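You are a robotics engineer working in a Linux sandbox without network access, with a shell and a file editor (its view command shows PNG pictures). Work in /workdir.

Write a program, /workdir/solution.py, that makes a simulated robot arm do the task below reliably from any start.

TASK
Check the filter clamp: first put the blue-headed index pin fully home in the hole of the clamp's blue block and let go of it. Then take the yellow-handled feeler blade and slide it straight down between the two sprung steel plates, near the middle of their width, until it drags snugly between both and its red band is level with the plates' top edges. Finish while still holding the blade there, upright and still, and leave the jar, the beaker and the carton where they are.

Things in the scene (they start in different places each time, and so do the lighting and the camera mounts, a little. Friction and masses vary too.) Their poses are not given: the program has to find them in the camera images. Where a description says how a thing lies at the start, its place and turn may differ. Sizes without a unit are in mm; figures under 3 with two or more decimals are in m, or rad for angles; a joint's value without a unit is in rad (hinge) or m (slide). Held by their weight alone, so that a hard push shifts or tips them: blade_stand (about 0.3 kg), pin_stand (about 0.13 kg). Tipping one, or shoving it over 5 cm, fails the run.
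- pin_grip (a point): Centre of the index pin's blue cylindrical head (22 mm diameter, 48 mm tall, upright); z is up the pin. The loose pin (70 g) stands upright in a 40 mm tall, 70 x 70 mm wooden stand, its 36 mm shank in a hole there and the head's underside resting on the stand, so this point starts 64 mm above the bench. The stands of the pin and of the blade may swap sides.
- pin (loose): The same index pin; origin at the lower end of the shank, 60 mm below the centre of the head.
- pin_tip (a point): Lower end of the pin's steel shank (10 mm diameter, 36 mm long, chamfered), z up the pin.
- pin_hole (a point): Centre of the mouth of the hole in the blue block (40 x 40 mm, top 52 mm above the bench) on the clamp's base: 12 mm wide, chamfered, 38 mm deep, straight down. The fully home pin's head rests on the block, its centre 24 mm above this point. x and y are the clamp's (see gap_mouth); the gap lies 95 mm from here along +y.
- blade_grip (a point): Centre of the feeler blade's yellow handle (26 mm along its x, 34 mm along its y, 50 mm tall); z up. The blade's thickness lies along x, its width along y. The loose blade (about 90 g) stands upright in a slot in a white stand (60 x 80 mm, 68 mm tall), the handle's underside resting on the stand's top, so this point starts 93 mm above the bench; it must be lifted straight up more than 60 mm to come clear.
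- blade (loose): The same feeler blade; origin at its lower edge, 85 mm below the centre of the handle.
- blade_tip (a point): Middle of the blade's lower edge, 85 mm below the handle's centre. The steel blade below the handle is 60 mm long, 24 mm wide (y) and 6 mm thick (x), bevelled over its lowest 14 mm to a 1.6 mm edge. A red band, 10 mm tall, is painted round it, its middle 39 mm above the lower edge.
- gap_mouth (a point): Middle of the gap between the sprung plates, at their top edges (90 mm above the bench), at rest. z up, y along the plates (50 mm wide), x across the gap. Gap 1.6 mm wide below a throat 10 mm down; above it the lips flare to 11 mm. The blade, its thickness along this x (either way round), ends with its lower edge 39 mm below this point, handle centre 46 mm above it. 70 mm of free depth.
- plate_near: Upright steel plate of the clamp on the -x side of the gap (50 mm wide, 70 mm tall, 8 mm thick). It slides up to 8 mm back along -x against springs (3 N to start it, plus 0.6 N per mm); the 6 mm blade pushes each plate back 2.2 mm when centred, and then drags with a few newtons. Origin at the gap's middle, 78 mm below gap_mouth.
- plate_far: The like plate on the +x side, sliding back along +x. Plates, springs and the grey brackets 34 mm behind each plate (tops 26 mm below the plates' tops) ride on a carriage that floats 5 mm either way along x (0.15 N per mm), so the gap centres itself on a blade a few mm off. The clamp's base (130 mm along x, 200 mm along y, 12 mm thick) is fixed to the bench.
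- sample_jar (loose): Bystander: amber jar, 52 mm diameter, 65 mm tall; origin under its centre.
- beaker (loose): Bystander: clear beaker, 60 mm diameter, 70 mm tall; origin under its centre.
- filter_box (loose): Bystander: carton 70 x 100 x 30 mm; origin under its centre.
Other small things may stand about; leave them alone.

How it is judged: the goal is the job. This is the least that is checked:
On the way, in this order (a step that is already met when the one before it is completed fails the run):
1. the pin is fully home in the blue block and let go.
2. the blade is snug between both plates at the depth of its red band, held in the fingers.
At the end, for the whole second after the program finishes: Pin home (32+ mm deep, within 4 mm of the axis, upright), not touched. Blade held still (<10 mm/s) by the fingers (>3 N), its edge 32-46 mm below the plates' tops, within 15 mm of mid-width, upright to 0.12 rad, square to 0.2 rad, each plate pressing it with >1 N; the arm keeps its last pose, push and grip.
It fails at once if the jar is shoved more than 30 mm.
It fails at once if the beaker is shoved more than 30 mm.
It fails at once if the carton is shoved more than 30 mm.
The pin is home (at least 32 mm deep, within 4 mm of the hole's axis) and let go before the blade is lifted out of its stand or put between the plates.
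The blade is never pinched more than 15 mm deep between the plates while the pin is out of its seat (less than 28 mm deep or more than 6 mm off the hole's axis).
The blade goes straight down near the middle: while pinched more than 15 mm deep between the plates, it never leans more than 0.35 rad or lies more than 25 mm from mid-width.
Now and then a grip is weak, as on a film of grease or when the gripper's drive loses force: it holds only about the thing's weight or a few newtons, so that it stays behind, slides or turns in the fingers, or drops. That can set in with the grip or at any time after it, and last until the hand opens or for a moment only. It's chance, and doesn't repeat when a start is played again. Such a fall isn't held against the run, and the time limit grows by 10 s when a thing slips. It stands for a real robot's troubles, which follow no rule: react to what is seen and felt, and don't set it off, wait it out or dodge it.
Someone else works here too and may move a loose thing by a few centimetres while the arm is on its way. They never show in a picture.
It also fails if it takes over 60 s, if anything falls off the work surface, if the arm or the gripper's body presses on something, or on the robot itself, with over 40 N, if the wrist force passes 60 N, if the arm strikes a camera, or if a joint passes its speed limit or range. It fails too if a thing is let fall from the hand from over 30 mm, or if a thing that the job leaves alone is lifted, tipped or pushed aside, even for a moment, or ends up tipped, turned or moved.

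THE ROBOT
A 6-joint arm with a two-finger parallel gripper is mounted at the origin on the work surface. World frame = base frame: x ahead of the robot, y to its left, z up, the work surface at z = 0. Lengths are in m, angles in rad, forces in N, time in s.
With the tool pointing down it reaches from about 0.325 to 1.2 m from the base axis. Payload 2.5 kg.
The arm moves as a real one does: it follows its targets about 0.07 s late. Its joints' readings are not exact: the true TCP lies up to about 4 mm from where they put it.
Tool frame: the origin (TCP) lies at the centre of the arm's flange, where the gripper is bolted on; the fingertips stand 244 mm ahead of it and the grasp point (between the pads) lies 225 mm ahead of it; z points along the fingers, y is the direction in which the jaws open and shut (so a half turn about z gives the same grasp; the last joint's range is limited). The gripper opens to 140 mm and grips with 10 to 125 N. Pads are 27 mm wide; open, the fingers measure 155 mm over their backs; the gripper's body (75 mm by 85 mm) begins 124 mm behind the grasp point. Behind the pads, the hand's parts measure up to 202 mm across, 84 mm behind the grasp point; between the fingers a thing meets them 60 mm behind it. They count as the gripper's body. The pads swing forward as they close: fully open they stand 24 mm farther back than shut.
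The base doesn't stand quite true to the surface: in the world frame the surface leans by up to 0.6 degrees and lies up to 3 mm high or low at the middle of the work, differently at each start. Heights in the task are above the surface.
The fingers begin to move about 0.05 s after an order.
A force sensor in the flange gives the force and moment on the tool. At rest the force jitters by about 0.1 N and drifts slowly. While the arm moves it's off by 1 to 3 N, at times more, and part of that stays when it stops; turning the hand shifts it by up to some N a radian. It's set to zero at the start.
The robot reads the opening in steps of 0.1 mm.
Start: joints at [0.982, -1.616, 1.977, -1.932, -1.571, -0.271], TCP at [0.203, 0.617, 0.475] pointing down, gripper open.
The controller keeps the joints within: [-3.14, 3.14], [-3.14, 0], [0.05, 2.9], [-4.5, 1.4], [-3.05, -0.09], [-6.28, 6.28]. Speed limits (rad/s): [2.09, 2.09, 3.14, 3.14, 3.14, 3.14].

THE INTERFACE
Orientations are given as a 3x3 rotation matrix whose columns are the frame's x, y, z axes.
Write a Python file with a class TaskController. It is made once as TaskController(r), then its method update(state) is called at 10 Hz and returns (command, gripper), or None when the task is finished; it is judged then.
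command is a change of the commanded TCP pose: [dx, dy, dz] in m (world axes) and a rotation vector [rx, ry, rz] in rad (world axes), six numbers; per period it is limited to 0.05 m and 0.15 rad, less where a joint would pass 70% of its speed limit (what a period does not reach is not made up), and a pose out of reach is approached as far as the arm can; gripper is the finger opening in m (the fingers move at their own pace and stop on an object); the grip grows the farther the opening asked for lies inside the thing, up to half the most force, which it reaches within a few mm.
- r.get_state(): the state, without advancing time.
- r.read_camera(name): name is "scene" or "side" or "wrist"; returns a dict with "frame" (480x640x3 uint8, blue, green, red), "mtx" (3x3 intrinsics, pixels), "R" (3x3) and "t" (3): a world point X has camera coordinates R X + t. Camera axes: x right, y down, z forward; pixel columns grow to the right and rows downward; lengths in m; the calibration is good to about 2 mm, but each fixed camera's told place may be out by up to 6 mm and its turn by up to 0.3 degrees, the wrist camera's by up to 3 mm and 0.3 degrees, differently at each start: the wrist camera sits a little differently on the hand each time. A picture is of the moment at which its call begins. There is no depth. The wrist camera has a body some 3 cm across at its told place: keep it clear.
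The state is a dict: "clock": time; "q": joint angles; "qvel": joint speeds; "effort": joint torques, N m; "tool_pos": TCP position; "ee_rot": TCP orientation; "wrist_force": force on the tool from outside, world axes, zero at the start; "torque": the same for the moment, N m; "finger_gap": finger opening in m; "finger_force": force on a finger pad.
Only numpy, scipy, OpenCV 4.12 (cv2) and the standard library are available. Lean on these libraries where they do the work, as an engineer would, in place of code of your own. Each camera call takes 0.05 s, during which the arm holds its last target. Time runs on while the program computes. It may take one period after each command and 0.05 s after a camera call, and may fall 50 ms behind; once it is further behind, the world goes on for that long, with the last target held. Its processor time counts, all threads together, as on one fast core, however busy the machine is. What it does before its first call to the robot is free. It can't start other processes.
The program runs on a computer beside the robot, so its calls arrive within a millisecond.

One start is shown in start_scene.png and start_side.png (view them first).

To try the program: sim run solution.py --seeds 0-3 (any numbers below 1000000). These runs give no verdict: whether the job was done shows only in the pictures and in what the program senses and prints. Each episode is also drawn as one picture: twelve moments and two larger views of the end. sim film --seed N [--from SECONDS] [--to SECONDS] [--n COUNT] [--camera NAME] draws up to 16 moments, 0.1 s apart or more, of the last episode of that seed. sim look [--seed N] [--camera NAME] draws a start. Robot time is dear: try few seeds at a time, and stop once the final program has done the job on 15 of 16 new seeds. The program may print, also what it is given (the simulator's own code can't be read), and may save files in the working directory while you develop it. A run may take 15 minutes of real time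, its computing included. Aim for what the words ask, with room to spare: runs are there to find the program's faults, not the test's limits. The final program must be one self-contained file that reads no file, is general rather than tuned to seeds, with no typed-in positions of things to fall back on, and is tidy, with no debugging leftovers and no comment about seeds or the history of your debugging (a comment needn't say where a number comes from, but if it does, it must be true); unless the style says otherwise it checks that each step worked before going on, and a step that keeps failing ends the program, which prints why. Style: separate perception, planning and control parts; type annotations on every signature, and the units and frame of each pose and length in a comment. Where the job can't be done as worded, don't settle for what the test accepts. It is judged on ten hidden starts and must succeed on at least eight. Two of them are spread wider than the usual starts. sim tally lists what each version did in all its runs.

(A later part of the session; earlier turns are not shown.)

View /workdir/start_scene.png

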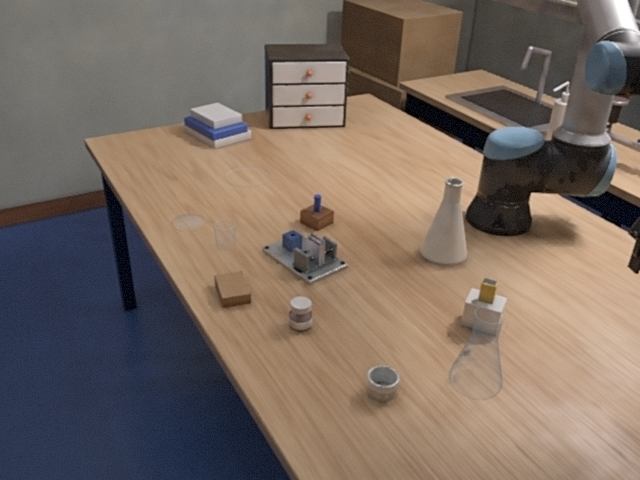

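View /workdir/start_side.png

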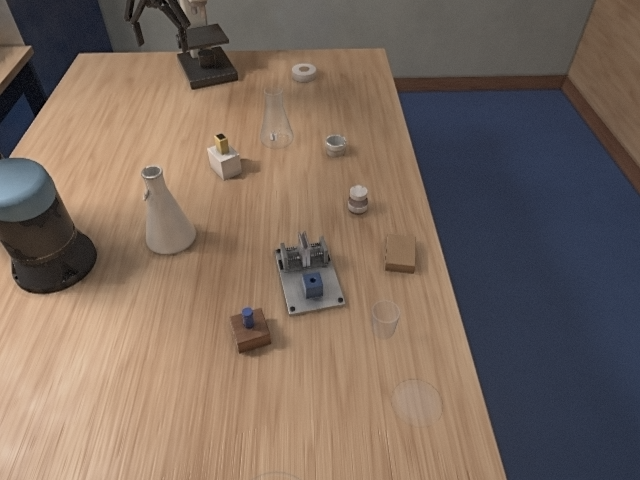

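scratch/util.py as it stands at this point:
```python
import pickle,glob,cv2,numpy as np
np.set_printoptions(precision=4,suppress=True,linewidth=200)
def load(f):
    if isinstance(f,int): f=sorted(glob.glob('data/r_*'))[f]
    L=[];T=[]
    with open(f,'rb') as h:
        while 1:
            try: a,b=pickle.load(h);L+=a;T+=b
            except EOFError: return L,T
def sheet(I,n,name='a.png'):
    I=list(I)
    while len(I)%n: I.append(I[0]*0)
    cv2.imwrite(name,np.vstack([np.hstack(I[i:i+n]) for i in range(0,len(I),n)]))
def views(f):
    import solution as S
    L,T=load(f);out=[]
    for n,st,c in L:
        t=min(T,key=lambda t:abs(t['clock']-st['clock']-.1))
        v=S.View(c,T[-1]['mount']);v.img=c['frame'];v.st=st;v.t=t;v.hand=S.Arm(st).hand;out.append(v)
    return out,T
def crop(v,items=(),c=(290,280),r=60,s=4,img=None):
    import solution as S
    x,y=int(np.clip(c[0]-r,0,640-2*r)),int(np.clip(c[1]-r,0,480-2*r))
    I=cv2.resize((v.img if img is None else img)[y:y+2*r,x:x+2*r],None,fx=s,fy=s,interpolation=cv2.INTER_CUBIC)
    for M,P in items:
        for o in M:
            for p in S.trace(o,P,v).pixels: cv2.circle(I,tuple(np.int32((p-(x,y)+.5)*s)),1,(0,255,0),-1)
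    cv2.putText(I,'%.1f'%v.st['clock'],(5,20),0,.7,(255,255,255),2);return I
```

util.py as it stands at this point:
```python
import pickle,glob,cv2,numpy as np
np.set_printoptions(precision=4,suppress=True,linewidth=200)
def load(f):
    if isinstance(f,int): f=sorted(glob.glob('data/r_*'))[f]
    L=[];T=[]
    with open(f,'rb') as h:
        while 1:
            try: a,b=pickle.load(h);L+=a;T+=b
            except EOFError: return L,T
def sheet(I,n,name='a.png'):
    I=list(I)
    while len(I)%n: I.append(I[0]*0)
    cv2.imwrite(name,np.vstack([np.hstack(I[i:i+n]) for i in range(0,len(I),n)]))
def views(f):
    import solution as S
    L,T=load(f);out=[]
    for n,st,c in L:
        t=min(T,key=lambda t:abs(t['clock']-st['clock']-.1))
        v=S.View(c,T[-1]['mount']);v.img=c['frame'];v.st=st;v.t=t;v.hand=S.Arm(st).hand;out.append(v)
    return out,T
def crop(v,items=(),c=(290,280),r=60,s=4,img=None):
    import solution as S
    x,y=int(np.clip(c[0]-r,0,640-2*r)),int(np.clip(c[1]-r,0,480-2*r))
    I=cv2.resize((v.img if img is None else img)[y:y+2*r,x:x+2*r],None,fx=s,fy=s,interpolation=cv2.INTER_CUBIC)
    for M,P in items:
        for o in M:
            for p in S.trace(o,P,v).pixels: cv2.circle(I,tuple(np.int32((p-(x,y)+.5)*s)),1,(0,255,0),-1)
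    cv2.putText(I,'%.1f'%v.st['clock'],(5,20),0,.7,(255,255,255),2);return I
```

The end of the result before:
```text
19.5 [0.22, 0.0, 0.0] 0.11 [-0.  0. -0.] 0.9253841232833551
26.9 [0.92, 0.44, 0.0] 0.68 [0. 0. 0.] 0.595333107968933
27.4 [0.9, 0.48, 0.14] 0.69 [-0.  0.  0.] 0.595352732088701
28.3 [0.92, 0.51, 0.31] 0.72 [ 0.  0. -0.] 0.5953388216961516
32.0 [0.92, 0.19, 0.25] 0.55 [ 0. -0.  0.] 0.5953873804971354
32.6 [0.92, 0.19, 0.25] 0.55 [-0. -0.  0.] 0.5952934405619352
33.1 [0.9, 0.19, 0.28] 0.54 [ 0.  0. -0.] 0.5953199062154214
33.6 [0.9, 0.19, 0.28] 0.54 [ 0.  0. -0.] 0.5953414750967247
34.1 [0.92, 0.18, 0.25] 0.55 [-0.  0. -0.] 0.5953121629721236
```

```bash
cd /workdir && sim run solution.py --seeds 303 2>&1 | tail -20; sim tally | tail -2
```

```text
seed 303: ran (39.73 s, 1.27 s of it while the program computed)
  peaks (forces smoothed over 0.04 s; joint_speed as a share of its limit): {'wrist_N': 17.04, 'joint_speed': 0.5}
  printed:
    21.4 s, pin: let go, and seen [ 0.7  0.7 -3. ] mm from home.
    36.5 s, blade: seen [ 0.  0. 14.] mm from its place, leaning 0.00 rad, after dragging with 3.5 N.
    38.3 s, blade: seen [ 0.  0. -0.] mm from its place, leaning 0.00 rad, after dragging with 3.5 N.
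    Done: the pin is home and the blade is held between the plates.
seed 303 drawn, picture: /workdir/pics/film_67_303.png
1 run
version 20, dev.py: 4 runs, on seeds 9,301,303,313; peak wrist force 22 N, highest fall 0 mm, largest shift of a thing to be left alone 0 mm
version 21, solution.py as it stands: 1 runs, on seeds 303; peak wrist force 17 N, highest fall 0 mm, largest shift of a thing to be left alone 0 mm
```

View /workdir/pics/film_67_303.png

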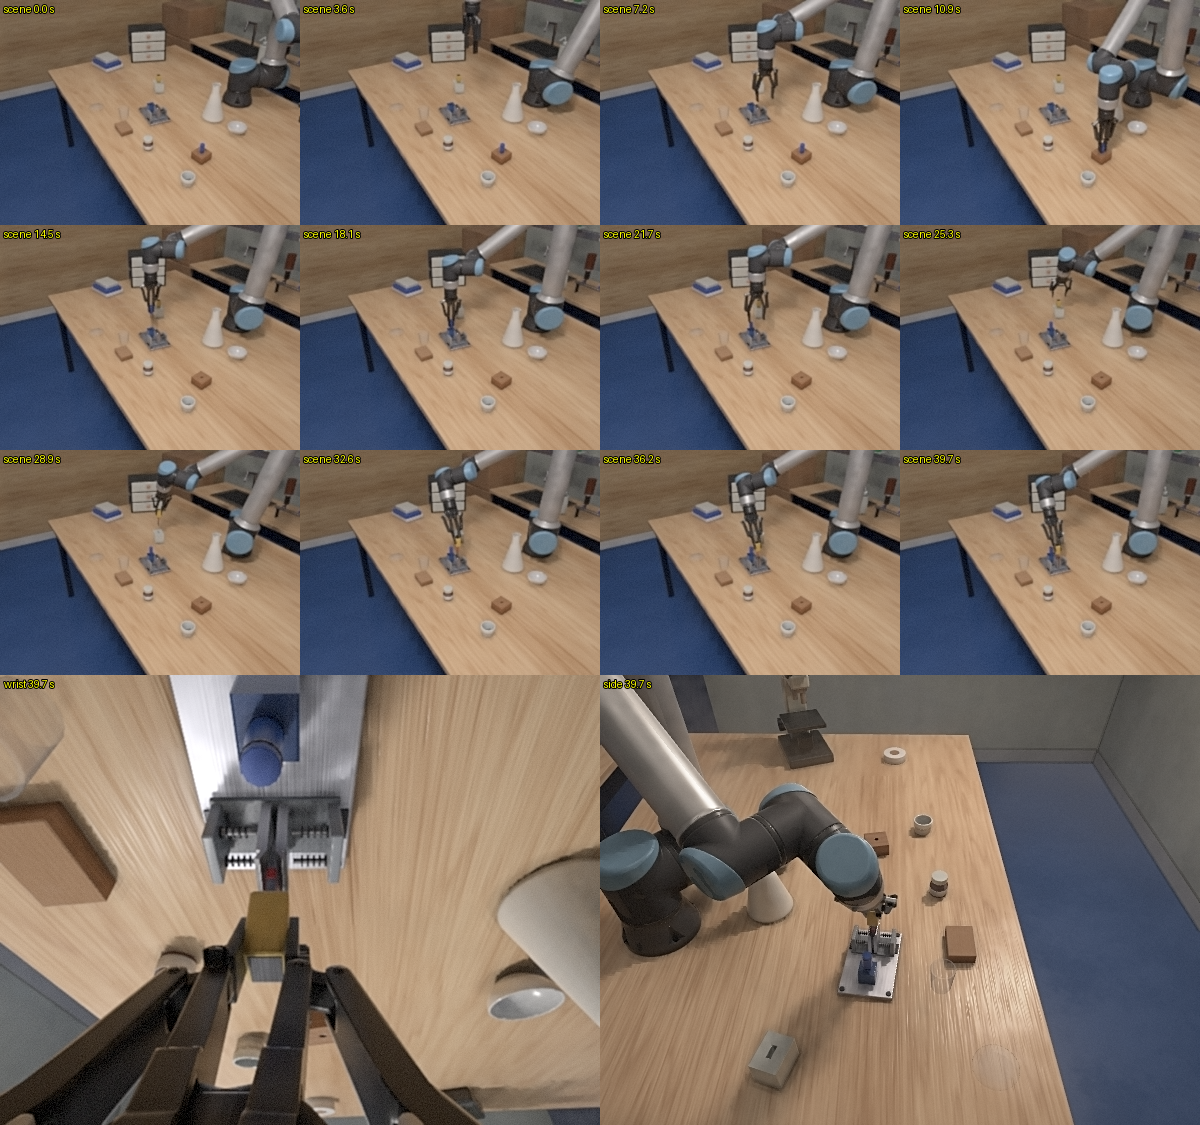

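```bash
cd /workdir && sim run solution.py --seeds 400-407 2>&1 | tee scratch/log400.txt; sim tally | tail -1
```

```text
seed 400: ran (33.27 s, 1.32 s of it while the program computed)
  peaks (forces smoothed over 0.04 s; joint_speed as a share of its limit): {'wrist_N': 29.03, 'joint_speed': 0.48}
  printed:
    19.3 s, pin: let go, and seen [ 0.7  0.6 -1.4] mm from home.
    30.0 s, blade: seen [ 0. -0. 14.] mm from its place, leaning 0.00 rad, after dragging with 3.4 N.
    31.8 s, blade: seen [0. 0. 0.] mm from its place, leaning 0.00 rad, after dragging with 3.4 N.
    Done: the pin is home and the blade is held between the plates.
seed 401: ran (36.98 s, 1.33 s of it while the program computed)
  peaks (forces smoothed over 0.04 s; joint_speed as a share of its limit): {'wrist_N': 7.98, 'joint_speed': 0.6}
  printed:
    23.5 s, pin: let go, and seen [ 0.   0.1 -1.3] mm from home.
    33.8 s, blade: seen [ 0.1 -0.  14. ] mm from its place, leaning 0.00 rad, after dragging with 3.4 N.
    35.5 s, blade: seen [ 0.1 -0.   0.1] mm from its place, leaning 0.00 rad, after dragging with 3.4 N.
    Done: the pin is home and the blade is held between the plates.
seed 402: ran (33.12 s, 1.37 s of it while the program computed)
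  peaks (forces smoothed over 0.04 s; joint_speed as a share of its limit): {'wrist_N': 16.78, 'joint_speed': 0.47}
  printed:
    19.7 s, pin: let go, and seen [ 0.8  0.5 -1.2] mm from home.
    29.9 s, blade: seen [ 0. -0. 14.] mm from its place, leaning 0.00 rad, after dragging with 3.1 N.
    31.7 s, blade: seen [ 0. -0.  0.] mm from its place, leaning 0.00 rad, after dragging with 3.1 N.
    Done: the pin is home and the blade is held between the plates.
seed 403: ran (33.06 s, 1.31 s of it while the program computed)
  peaks (forces smoothed over 0.04 s; joint_speed as a share of its limit): {'wrist_N': 23.24, 'joint_speed': 0.47}
  printed:
    20.0 s, pin: let go, and seen [ 0.7  0.9 -1.3] mm from home.
    29.9 s, blade: seen [ 0.1 -0.  14. ] mm from its place, leaning 0.00 rad, after dragging with 3.4 N.
    31.6 s, blade: seen [ 0.1 -0.   0.1] mm from its place, leaning 0.00 rad, after dragging with 3.4 N.
    Done: the pin is home and the blade is held between the plates.
seed 404: ran (33.84 s, 1.39 s of it while the program computed)
  peaks (forces smoothed over 0.04 s; joint_speed as a share of its limit): {'wrist_N': 34.72, 'joint_speed': 0.48}
  printed:
    20.1 s, pin: let go, and seen [ 1.2  0.8 -1.3] mm from home.
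    30.6 s, blade: seen [ 0.2 -0.  14.2] mm from its place, leaning 0.00 rad, after dragging with 3.1 N.
    32.4 s, blade: seen [ 0.1 -0.   0. ] mm from its place, leaning 0.00 rad, after dragging with 3.1 N.
    Done: the pin is home and the blade is held between the plates.
seed 405: ran (35.9 s, 1.3 s of it while the program computed)
  peaks (forces smoothed over 0.04 s; joint_speed as a share of its limit): {'wrist_N': 8.93, 'joint_speed': 0.47}
  printed:
    19.4 s, pin: let go, and seen [-0.1  0.8 -0.8] mm from home.
    23.8 s, blade: the grip is weak; taking it again.
    32.7 s, blade: seen [ 0.  -0.  14.1] mm from its place, leaning 0.00 rad, after dragging with 3.0 N.
    34.5 s, blade: seen [ 0. -0.  0.] mm from its place, leaning 0.00 rad, after dragging with 3.0 N.
    Done: the pin is home and the blade is held between the plates.
seed 406: ran (34.96 s, 1.41 s of it while the program computed)
  peaks (forces smoothed over 0.04 s; joint_speed as a share of its limit): {'wrist_N': 9.57, 'joint_speed': 0.48}
  printed:
    19.5 s, pin: let go, and seen [ 0.4  0.7 -1.8] mm from home.
    31.8 s, blade: seen [ 0.1 -0.  14. ] mm from its place, leaning 0.00 rad, after dragging with 3.1 N.
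    33.5 s, blade: seen [ 0.1 -0.   0. ] mm from its place, leaning 0.00 rad, after dragging with 3.1 N.
    Done: the pin is home and the blade is held between the plates.
seed 407: ran (38.07 s, 1.42 s of it while the program computed)
  peaks (forces smoothed over 0.04 s; joint_speed as a share of its limit): {'wrist_N': 9.24, 'joint_speed': 0.59}
  printed:
    23.4 s, pin: let go, and seen [ 0.7  0.7 -0.8] mm from home.
    34.9 s, blade: seen [ 0. -0. 14.] mm from its place, leaning 0.00 rad, after dragging with 4.1 N.
    36.6 s, blade: seen [ 0.1 -0.   0. ] mm from its place, leaning 0.00 rad, after dragging with 4.1 N.
    Done: the pin is home and the blade is held between the plates.
seed 400 drawn, picture: /workdir/pics/film_75_400.png
seed 401 drawn, picture: /workdir/pics/film_75_401.png
seed 402 drawn, picture: /workdir/pics/film_75_402.png
seed 403 drawn, picture: /workdir/pics/film_75_403.png
seed 404 drawn, picture: /workdir/pics/film_75_404.png
seed 405 drawn, picture: /workdir/pics/film_75_405.png
seed 406 drawn, picture: /workdir/pics/film_75_406.png
seed 407 drawn, picture: /workdir/pics/film_75_407.png
8 run
version 21, solution.py as it stands: 9 runs, on seeds 303,400-407; peak wrist force 35 N, highest fall 0 mm, largest shift of a thing to be left alone 0 mm
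```

```bash
cd /workdir && python3 - <<'E'
import sys;sys.path.insert(0,'/workdir')
from util import *
import glob
for f in sorted(glob.glob('data/r_*'))+sorted(glob.glob('scratch/data/r_*'))[-14:]:
    try: L,T=load(f)
    except Exception as e: print(f,e); continue
    F=np.array([t['wrist_force'] for t in T]); n=np.linalg.norm(F,axis=1); i=n.argmax()
    z=np.array([t['tool_pos'][2] for t in T])
    print(f[-12:],round(T[i]['clock'],1),'Fz',F[i-4:i+4,2].round(1),'Fxy',np.linalg.norm(F[i,:2]).round(1),'z',((z[i-4:i+4]-z[i])*1e3).round(2))
E
```

```bash
cd /workdir && python3 - <<'E'
import cv2,numpy as np
I=[cv2.resize(cv2.imread(f'pics/film_75_{s}.png')[675:],None,fx=.7,fy=.7,interpolation=cv2.INTER_AREA) for s in range(400,408)]
cv2.imwrite('a.png',np.vstack([np.hstack(I[i:i+2]) for i in range(0,8,2)]))
E
```

View /workdir/a.png

```text
96197568.pkl 19.5 Fz [-0.8 -0.8 -0.7 -0.8 15.6  9.5  2.1  2.7] Fxy 5.4 z [3.47 2.48 1.48 0.49 0.   0.09 0.19 0.18]
62118024.pkl 19.2 Fz [ 0.6  0.9  0.2  0.3 17.3  8.4  3.9  4.4] Fxy 16.7 z [3.41 2.45 1.43 0.43 0.   0.12 0.2  0.21]
75460554.pkl 22.1 Fz [-1.  -1.1 -1.1 -1.  11.5  1.8 -1.1 -1.4] Fxy 6.5 z [3.88 2.9  1.89 0.91 0.   0.18 0.31 0.31]
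10622946.pkl 17.4 Fz [-0.1 -0.4 -0.5 -1.  13.1  5.6  0.9  1.6] Fxy 5.4 z [3.55 2.51 1.55 0.56 0.   0.06 0.15 0.12]
72846311.pkl 17.1 Fz [-0.  -0.  -0.   0.1 13.3  3.7  1.3  1.5] Fxy 2.3 z [3.63 2.65 1.65 0.67 0.   0.12 0.18 0.17]
42932728.pkl 16.8 Fz [-0.3  0.1 -0.2  0.4 26.2 15.8  3.8  4.8] Fxy 12.2 z [3.52 2.49 1.52 0.52 0.   0.08 0.2  0.2 ]
65027621.pkl 22.1 Fz [ 0.  -0.1 -0.4 -0.3 11.5  4.   0.6  1.1] Fxy 2.4 z [3.6  2.65 1.66 0.66 0.   0.12 0.19 0.16]
22934142.pkl 17.1 Fz [ 0.3 -0.5 -0.3 -0.2 11.1  1.8 -0.3  0.1] Fxy 6.0 z [5.02 2.73 1.71 0.72 0.   0.09 0.17 0.15]
46076208.pkl 38.5 Fz [ 0.5  1.1  0.4  5.9 19.6 14.6  9.7 10.3] Fxy 2.1 z [3.34 2.35 1.35 0.36 0.   0.13 0.25 0.24]
92589532.pkl 17.4 Fz [-0.4 -0.4 -0.3  0.2 18.7  8.5  4.4  4.6] Fxy 8.8 z [3.26 2.29 1.29 0.29 0.   0.1  0.19 0.17]
15123652.pkl 16.8 Fz [-0.1 -0.4 -0.  -0.3  8.5  0.3 -0.7 -0.7] Fxy 8.2 z [3.98 2.95 1.98 0.98 0.   0.13 0.34 0.35]
87708065.pkl 29.3 Fz [-3.1 -2.6 -0.2  1.4  9.1  4.6 -0.2  0.4] Fxy 13.3 z [8.66 5.68 2.8  0.78 0.   0.04 0.2  0.2 ]
67548767.pkl 17.0 Fz [-0.5 -0.4 -0.3 -0.  21.5  9.3  4.4  4.6] Fxy 13.0 z [3.33 2.35 1.38 0.36 0.   0.13 0.18 0.19]
69477846.pkl 9.8 Fz [-0.2  0.2  0.2  0.1  7.6  4.8  4.6 -0.5] Fxy 11.7 z [-0.13 -0.11 -0.01  0.02  0.    0.24  0.25  1.38]
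68078501.pkl 14.8 Fz [ 0.7  1.   1.2  1.1 27.7 11.4  4.2  4.5] Fxy 10.0 z [3.81 2.78 1.78 0.79 0.   0.35 0.43 0.43]
08181050.pkl 15.5 Fz [-0.5  0.4 -0.1  0.1  1.2  1.2 -0.3 -0.2] Fxy 17.3 z [ 2.66  3.    3.08  2.03  0.   -2.44 -4.71 -6.14]
75615174.pkl 18.4 Fz [ 0.3  0.2 -0.   0.4 12.3  2.5 -0.8 -0.5] Fxy 1.1 z [3.77 2.79 1.79 0.78 0.   0.12 0.21 0.19]
36488989.pkl 17.9 Fz [-0.2  0.2  0.7 -0.  10.2  1.3 -0.1  0.1] Fxy 4.4 z [3.97 2.95 1.96 0.99 0.   0.09 0.32 0.34]
```

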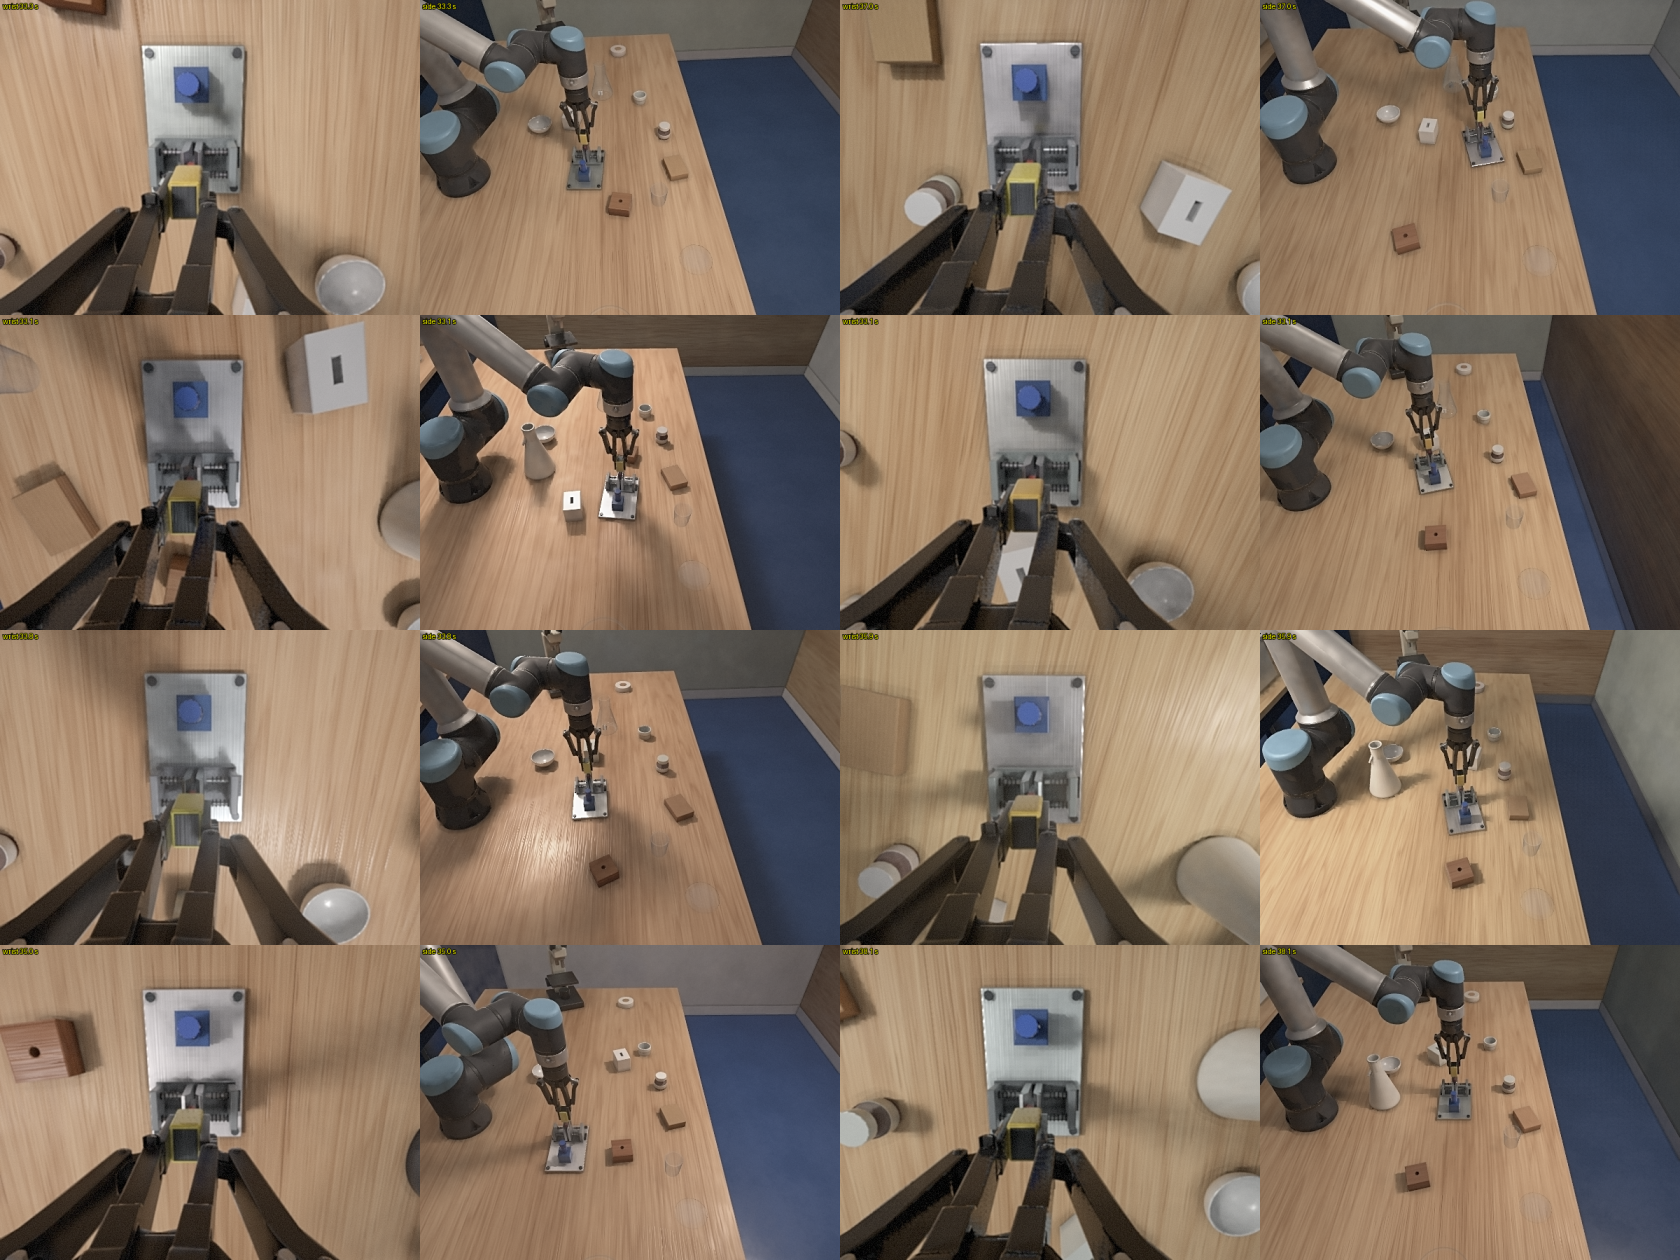

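```bash
cd /workdir && sim run solution.py --seeds 408-415 2>&1 | tee scratch/log408.txt; sim tally | tail -1
```

```text
seed 408: ran (33.09 s, 1.34 s of it while the program computed)
  peaks (forces smoothed over 0.04 s; joint_speed as a share of its limit): {'wrist_N': 23.25, 'joint_speed': 0.47}
  printed:
    19.6 s, pin: let go, and seen [ 0.5  1.  -1.2] mm from home.
    29.9 s, blade: seen [ 0.1  0.  14.1] mm from its place, leaning 0.00 rad, after dragging with 2.9 N.
    31.7 s, blade: seen [0.1 0.  0.1] mm from its place, leaning 0.00 rad, after dragging with 2.9 N.
    Done: the pin is home and the blade is held between the plates.
seed 409: ran (38.98 s, 1.48 s of it while the program computed)
  peaks (forces smoothed over 0.04 s; joint_speed as a share of its limit): {'wrist_N': 6.42, 'joint_speed': 0.54}
  printed:
    11.0 s, pin: the grip is weak; taking it again.
    23.0 s, pin: let go, and seen [ 0.7  0.7 -1.1] mm from home.
    35.8 s, blade: seen [ 0.1 -0.1 14.1] mm from its place, leaning 0.00 rad, after dragging with 3.8 N.
    37.5 s, blade: seen [ 0. -0.  0.] mm from its place, leaning 0.00 rad, after dragging with 3.8 N.
    Done: the pin is home and the blade is held between the plates.
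seed 410: ran (33.52 s, 1.38 s of it while the program computed)
  peaks (forces smoothed over 0.04 s; joint_speed as a share of its limit): {'wrist_N': 13.93, 'joint_speed': 0.47}
  printed:
    20.0 s, pin: let go, and seen [ 0.4  0.9 -1.3] mm from home.
    30.3 s, blade: seen [ 0.1 -0.  14.1] mm from its place, leaning 0.00 rad, after dragging with 3.7 N.
    32.1 s, blade: seen [ 0.1 -0.   0.1] mm from its place, leaning 0.00 rad, after dragging with 3.7 N.
    Done: the pin is home and the blade is held between the plates.
seed 411: ran (33.42 s, 1.38 s of it while the program computed)
  peaks (forces smoothed over 0.04 s; joint_speed as a share of its limit): {'wrist_N': 10.39, 'joint_speed': 0.47}
  printed:
    19.9 s, pin: let go, and seen [ 1.1 -0.2 -1.2] mm from home.
    30.2 s, blade: seen [ 0.1 -0.1 14.1] mm from its place, leaning 0.00 rad, after dragging with 3.3 N.
    32.0 s, blade: seen [ 0. -0.  0.] mm from its place, leaning 0.00 rad, after dragging with 3.3 N.
    Done: the pin is home and the blade is held between the plates.
seed 412: ran (36.3 s, 1.35 s of it while the program computed)
  peaks (forces smoothed over 0.04 s; joint_speed as a share of its limit): {'wrist_N': 21.83, 'joint_speed': 0.52}
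  printed:
    20.3 s, pin: let go, and seen [ 0.7  0.4 -1.1] mm from home.
    33.1 s, blade: seen [ 0.2 -0.  14.2] mm from its place, leaning 0.00 rad, after dragging with 3.0 N.
    34.9 s, blade: seen [0. 0. 0.] mm from its place, leaning 0.00 rad, after dragging with 3.0 N.
    Done: the pin is home and the blade is held between the plates.
seed 413: ran (35.1 s, 1.35 s of it while the program computed)
  peaks (forces smoothed over 0.04 s; joint_speed as a share of its limit): {'wrist_N': 13.84, 'joint_speed': 0.48}
  printed:
    20.7 s, pin: let go, and seen [ 0.3  0.3 -1.1] mm from home.
    31.9 s, blade: seen [ 0. -0. 14.] mm from its place, leaning 0.00 rad, after dragging with 3.0 N.
    33.7 s, blade: seen [0.1 0.  0. ] mm from its place, leaning 0.00 rad, after dragging with 3.0 N.
    Done: the pin is home and the blade is held between the plates.
seed 414: ran (36.17 s, 1.47 s of it while the program computed)
  peaks (forces smoothed over 0.04 s; joint_speed as a share of its limit): {'wrist_N': 16.69, 'joint_speed': 0.48}
  printed:
    19.6 s, pin: let go, and seen [ 0.4  0.7 -0.9] mm from home.
    23.8 s, blade: the grip is weak; taking it again.
    33.0 s, blade: seen [ 0.1 -0.  14.1] mm from its place, leaning 0.00 rad, after dragging with 3.9 N.
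    34.7 s, blade: seen [ 0.1 -0.   0.1] mm from its place, leaning 0.00 rad, after dragging with 3.9 N.
    Done: the pin is home and the blade is held between the plates.
seed 415: ran (34.3 s, 1.35 s of it while the program computed)
  peaks (forces smoothed over 0.04 s; joint_speed as a share of its limit): {'wrist_N': 28.28, 'joint_speed': 0.47}
  printed:
    19.4 s, pin: let go, and seen [ 0.9  0.4 -1.1] mm from home.
    31.1 s, blade: seen [ 0.  0. 14.] mm from its place, leaning 0.00 rad, after dragging with 2.7 N.
    32.9 s, blade: seen [ 0. -0. -0.] mm from its place, leaning 0.00 rad, after dragging with 2.7 N.
    Done: the pin is home and the blade is held between the plates.
seed 408 drawn, picture: /workdir/pics/film_83_408.png
seed 409 drawn, picture: /workdir/pics/film_83_409.png
seed 410 drawn, picture: /workdir/pics/film_83_410.png
seed 411 drawn, picture: /workdir/pics/film_83_411.png
seed 412 drawn, picture: /workdir/pics/film_83_412.png
seed 413 drawn, picture: /workdir/pics/film_83_413.png
seed 414 drawn, picture: /workdir/pics/film_83_414.png
seed 415 drawn, picture: /workdir/pics/film_83_415.png
8 run
version 21, solution.py as it stands: 17 runs, on seeds 303,400-415; peak wrist force 35 N, highest fall 0 mm, largest shift of a thing to be left alone 0 mm
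```

```bash
cd /workdir && python3 - <<'E'
import cv2,numpy as np,ast
I=[cv2.resize(cv2.imread(f'pics/film_83_{s}.png')[675:],None,fx=.7,fy=.7,interpolation=cv2.INTER_AREA) for s in range(408,416)]
cv2.imwrite('a.png',np.vstack([np.hstack(I[i:i+2]) for i in range(0,8,2)]))
src=open('solution.py').read()
print('long',[i for i,l in enumerate(src.splitlines(),1) if len(l)>120])
t=ast.parse(src)
for n in ast.walk(t):
    if isinstance(n,ast.FunctionDef):
        if n.returns is None or any(a.annotation is None and a.arg!='self' for a in n.args.args): print('unannotated',n.name)
import re
names=[n.name for n in ast.walk(t) if isinstance(n,(ast.FunctionDef,ast.ClassDef))]+[x.id for n in t.body if isinstance(n,ast.Assign) for x in n.targets if isinstance(x,ast.Name)]
print('unused',[n for n in names if len(re.findall(r'\b'+n+r'\b',src))<2])
E
grep -niE "seed|debug|todo|pickle|imwrite| open\(" solution.py; sim tally
```

View /workdir/a.png

```bash
cd /workdir && sim film --seed 415 --from 31 --n 4 --camera side
```

```text
long []
unused ['TaskController']
817:    def open(self, opening: float) -> Steps[None]:
versions 1-9: 22 runs
version 10, ds.py: 1 runs, on seeds 7; peak wrist force 8 N, highest fall 0 mm, largest shift of a thing to be left alone 0 mm
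version 11, dp.py: 1 runs, on seeds 13; peak wrist force 14 N, highest fall 89 mm, largest shift of a thing to be left alone 0 mm
version 12, db.py: 1 runs, on seeds 6; peak wrist force 23 N, highest fall 82 mm, largest shift of a thing to be left alone 0 mm
version 13, dp.py: 1 runs, on seeds 6; peak wrist force 10 N, highest fall 78 mm, largest shift of a thing to be left alone 0 mm
version 14, d2.py: 1 runs, on seeds 11; peak wrist force 18 N, highest fall 16 mm, largest shift of a thing to be left alone 0 mm
version 15, dp.py: 1 runs, on seeds 8; peak wrist force 11 N, highest fall 103 mm, largest shift of a thing to be left alone 2 mm
version 16, solution.py: 8 runs, on seeds 100-107; peak wrist force 20 N, highest fall 0 mm, largest shift of a thing to be left alone 0 mm
version 17, solution.py: 8 runs, on seeds 200-207; peak wrist force 27 N, highest fall 0 mm, largest shift of a thing to be left alone 1 mm
version 18, dev.py: 2 runs, on seeds 201,206; peak wrist force 12 N, highest fall 0 mm, largest shift of a thing to be left alone 0 mm
version 19, solution.py: 16 runs, on seeds 300-315; peak wrist force 28 N, highest fall 0 mm, largest shift of a thing to be left alone 20 mm
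version 20, dev.py: 4 runs, on seeds 9,301,303,313; peak wrist force 22 N, highest fall 0 mm, largest shift of a thing to be left alone 0 mm
version 21, solution.py as it stands: 17 runs, on seeds 303,400-415; peak wrist force 35 N, highest fall 0 mm, largest shift of a thing to be left alone 0 mm
```

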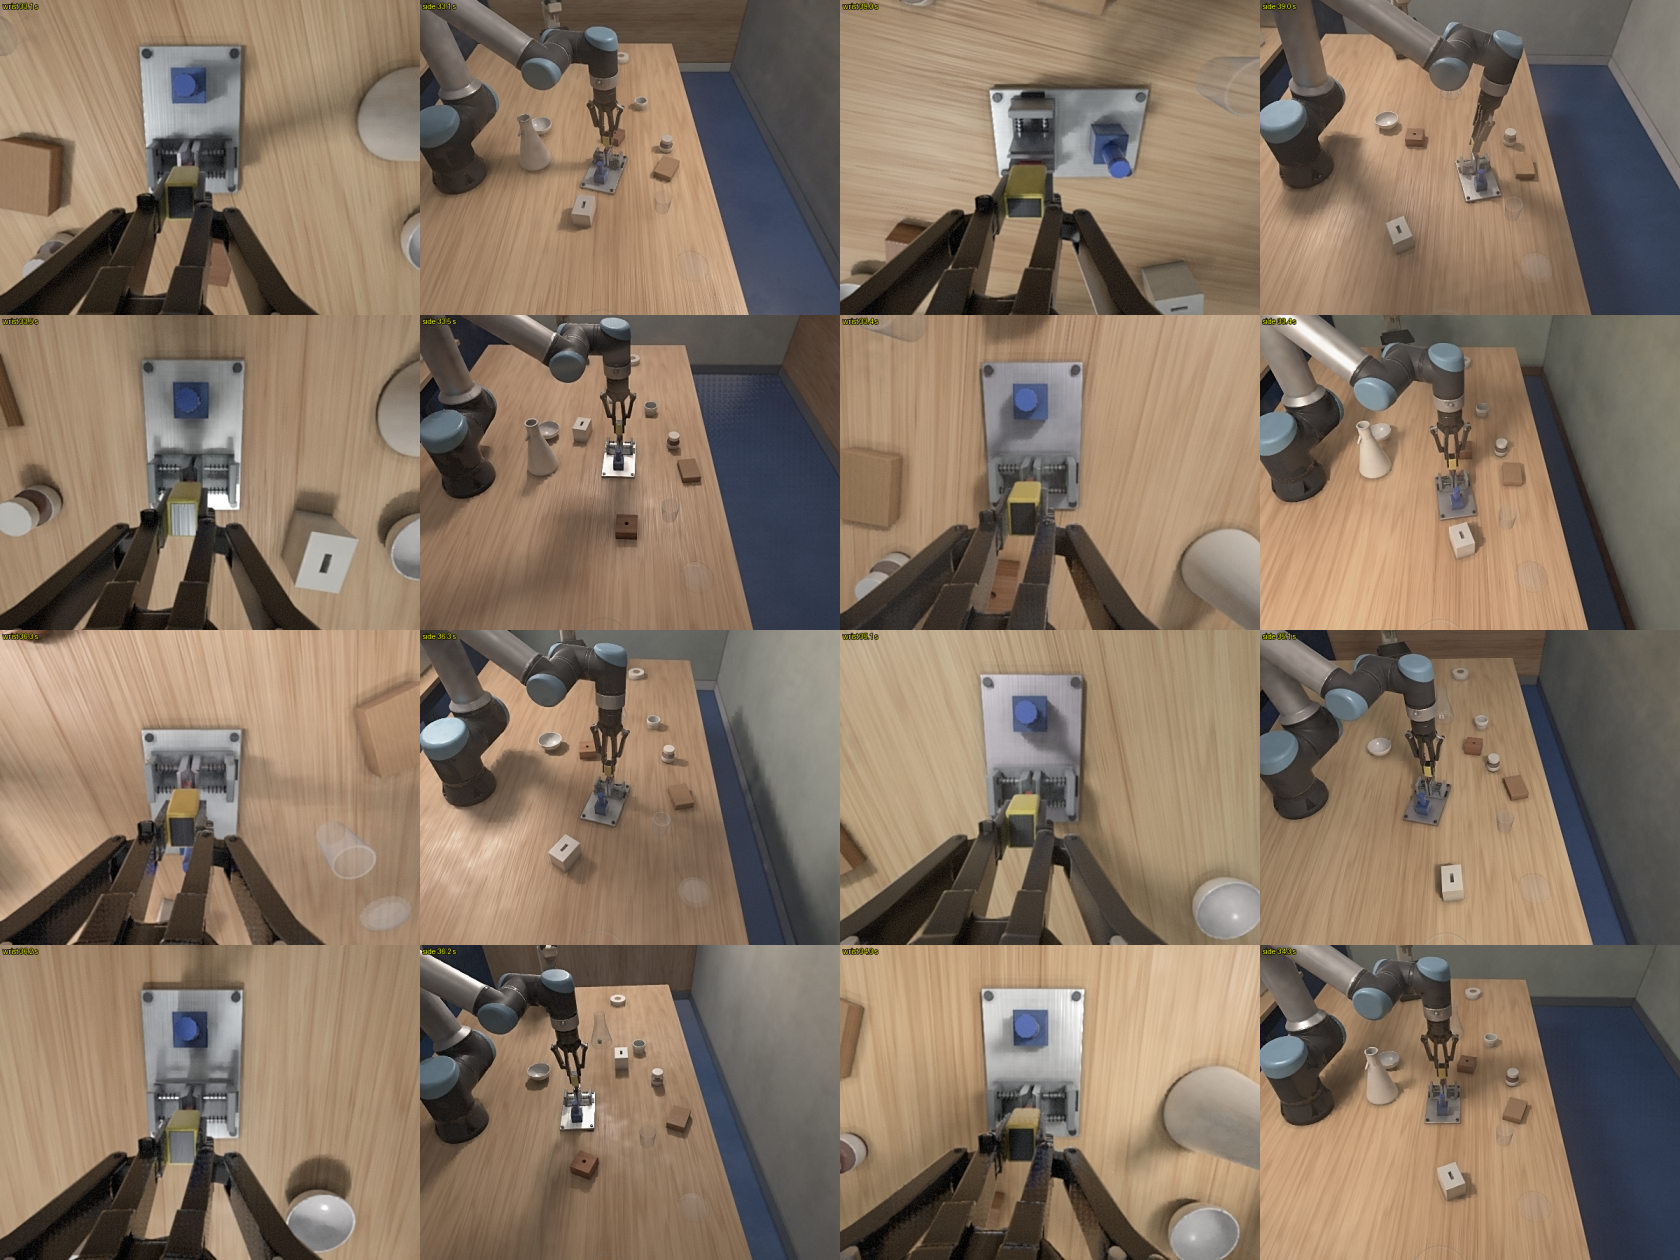

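```text
picture: /workdir/pics/part_51_415.png
```

View /workdir/pics/part_51_415.png

```bash
cd /workdir && mv data scratch/data_last && mv ed.py util.py rec.py dev.py a.png scratch/ && rm -rf __pycache__; ls; sim tally | tail -1
```

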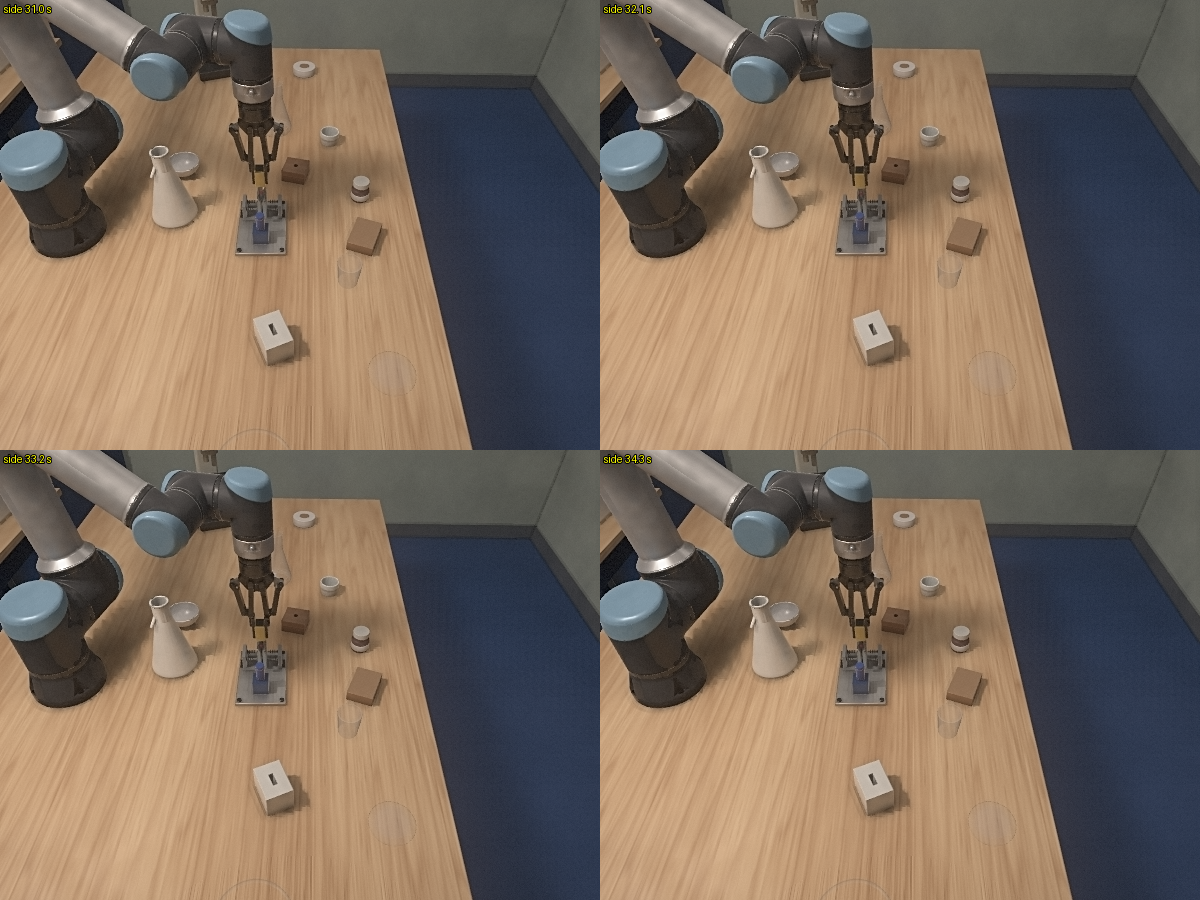

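```text
pics
scratch
solution.py
start_scene.png
start_side.png
version 21, solution.py as it stands: 17 runs, on seeds 303,400-415; peak wrist force 35 N, highest fall 0 mm, largest shift of a thing to be left alone 0 mm
```

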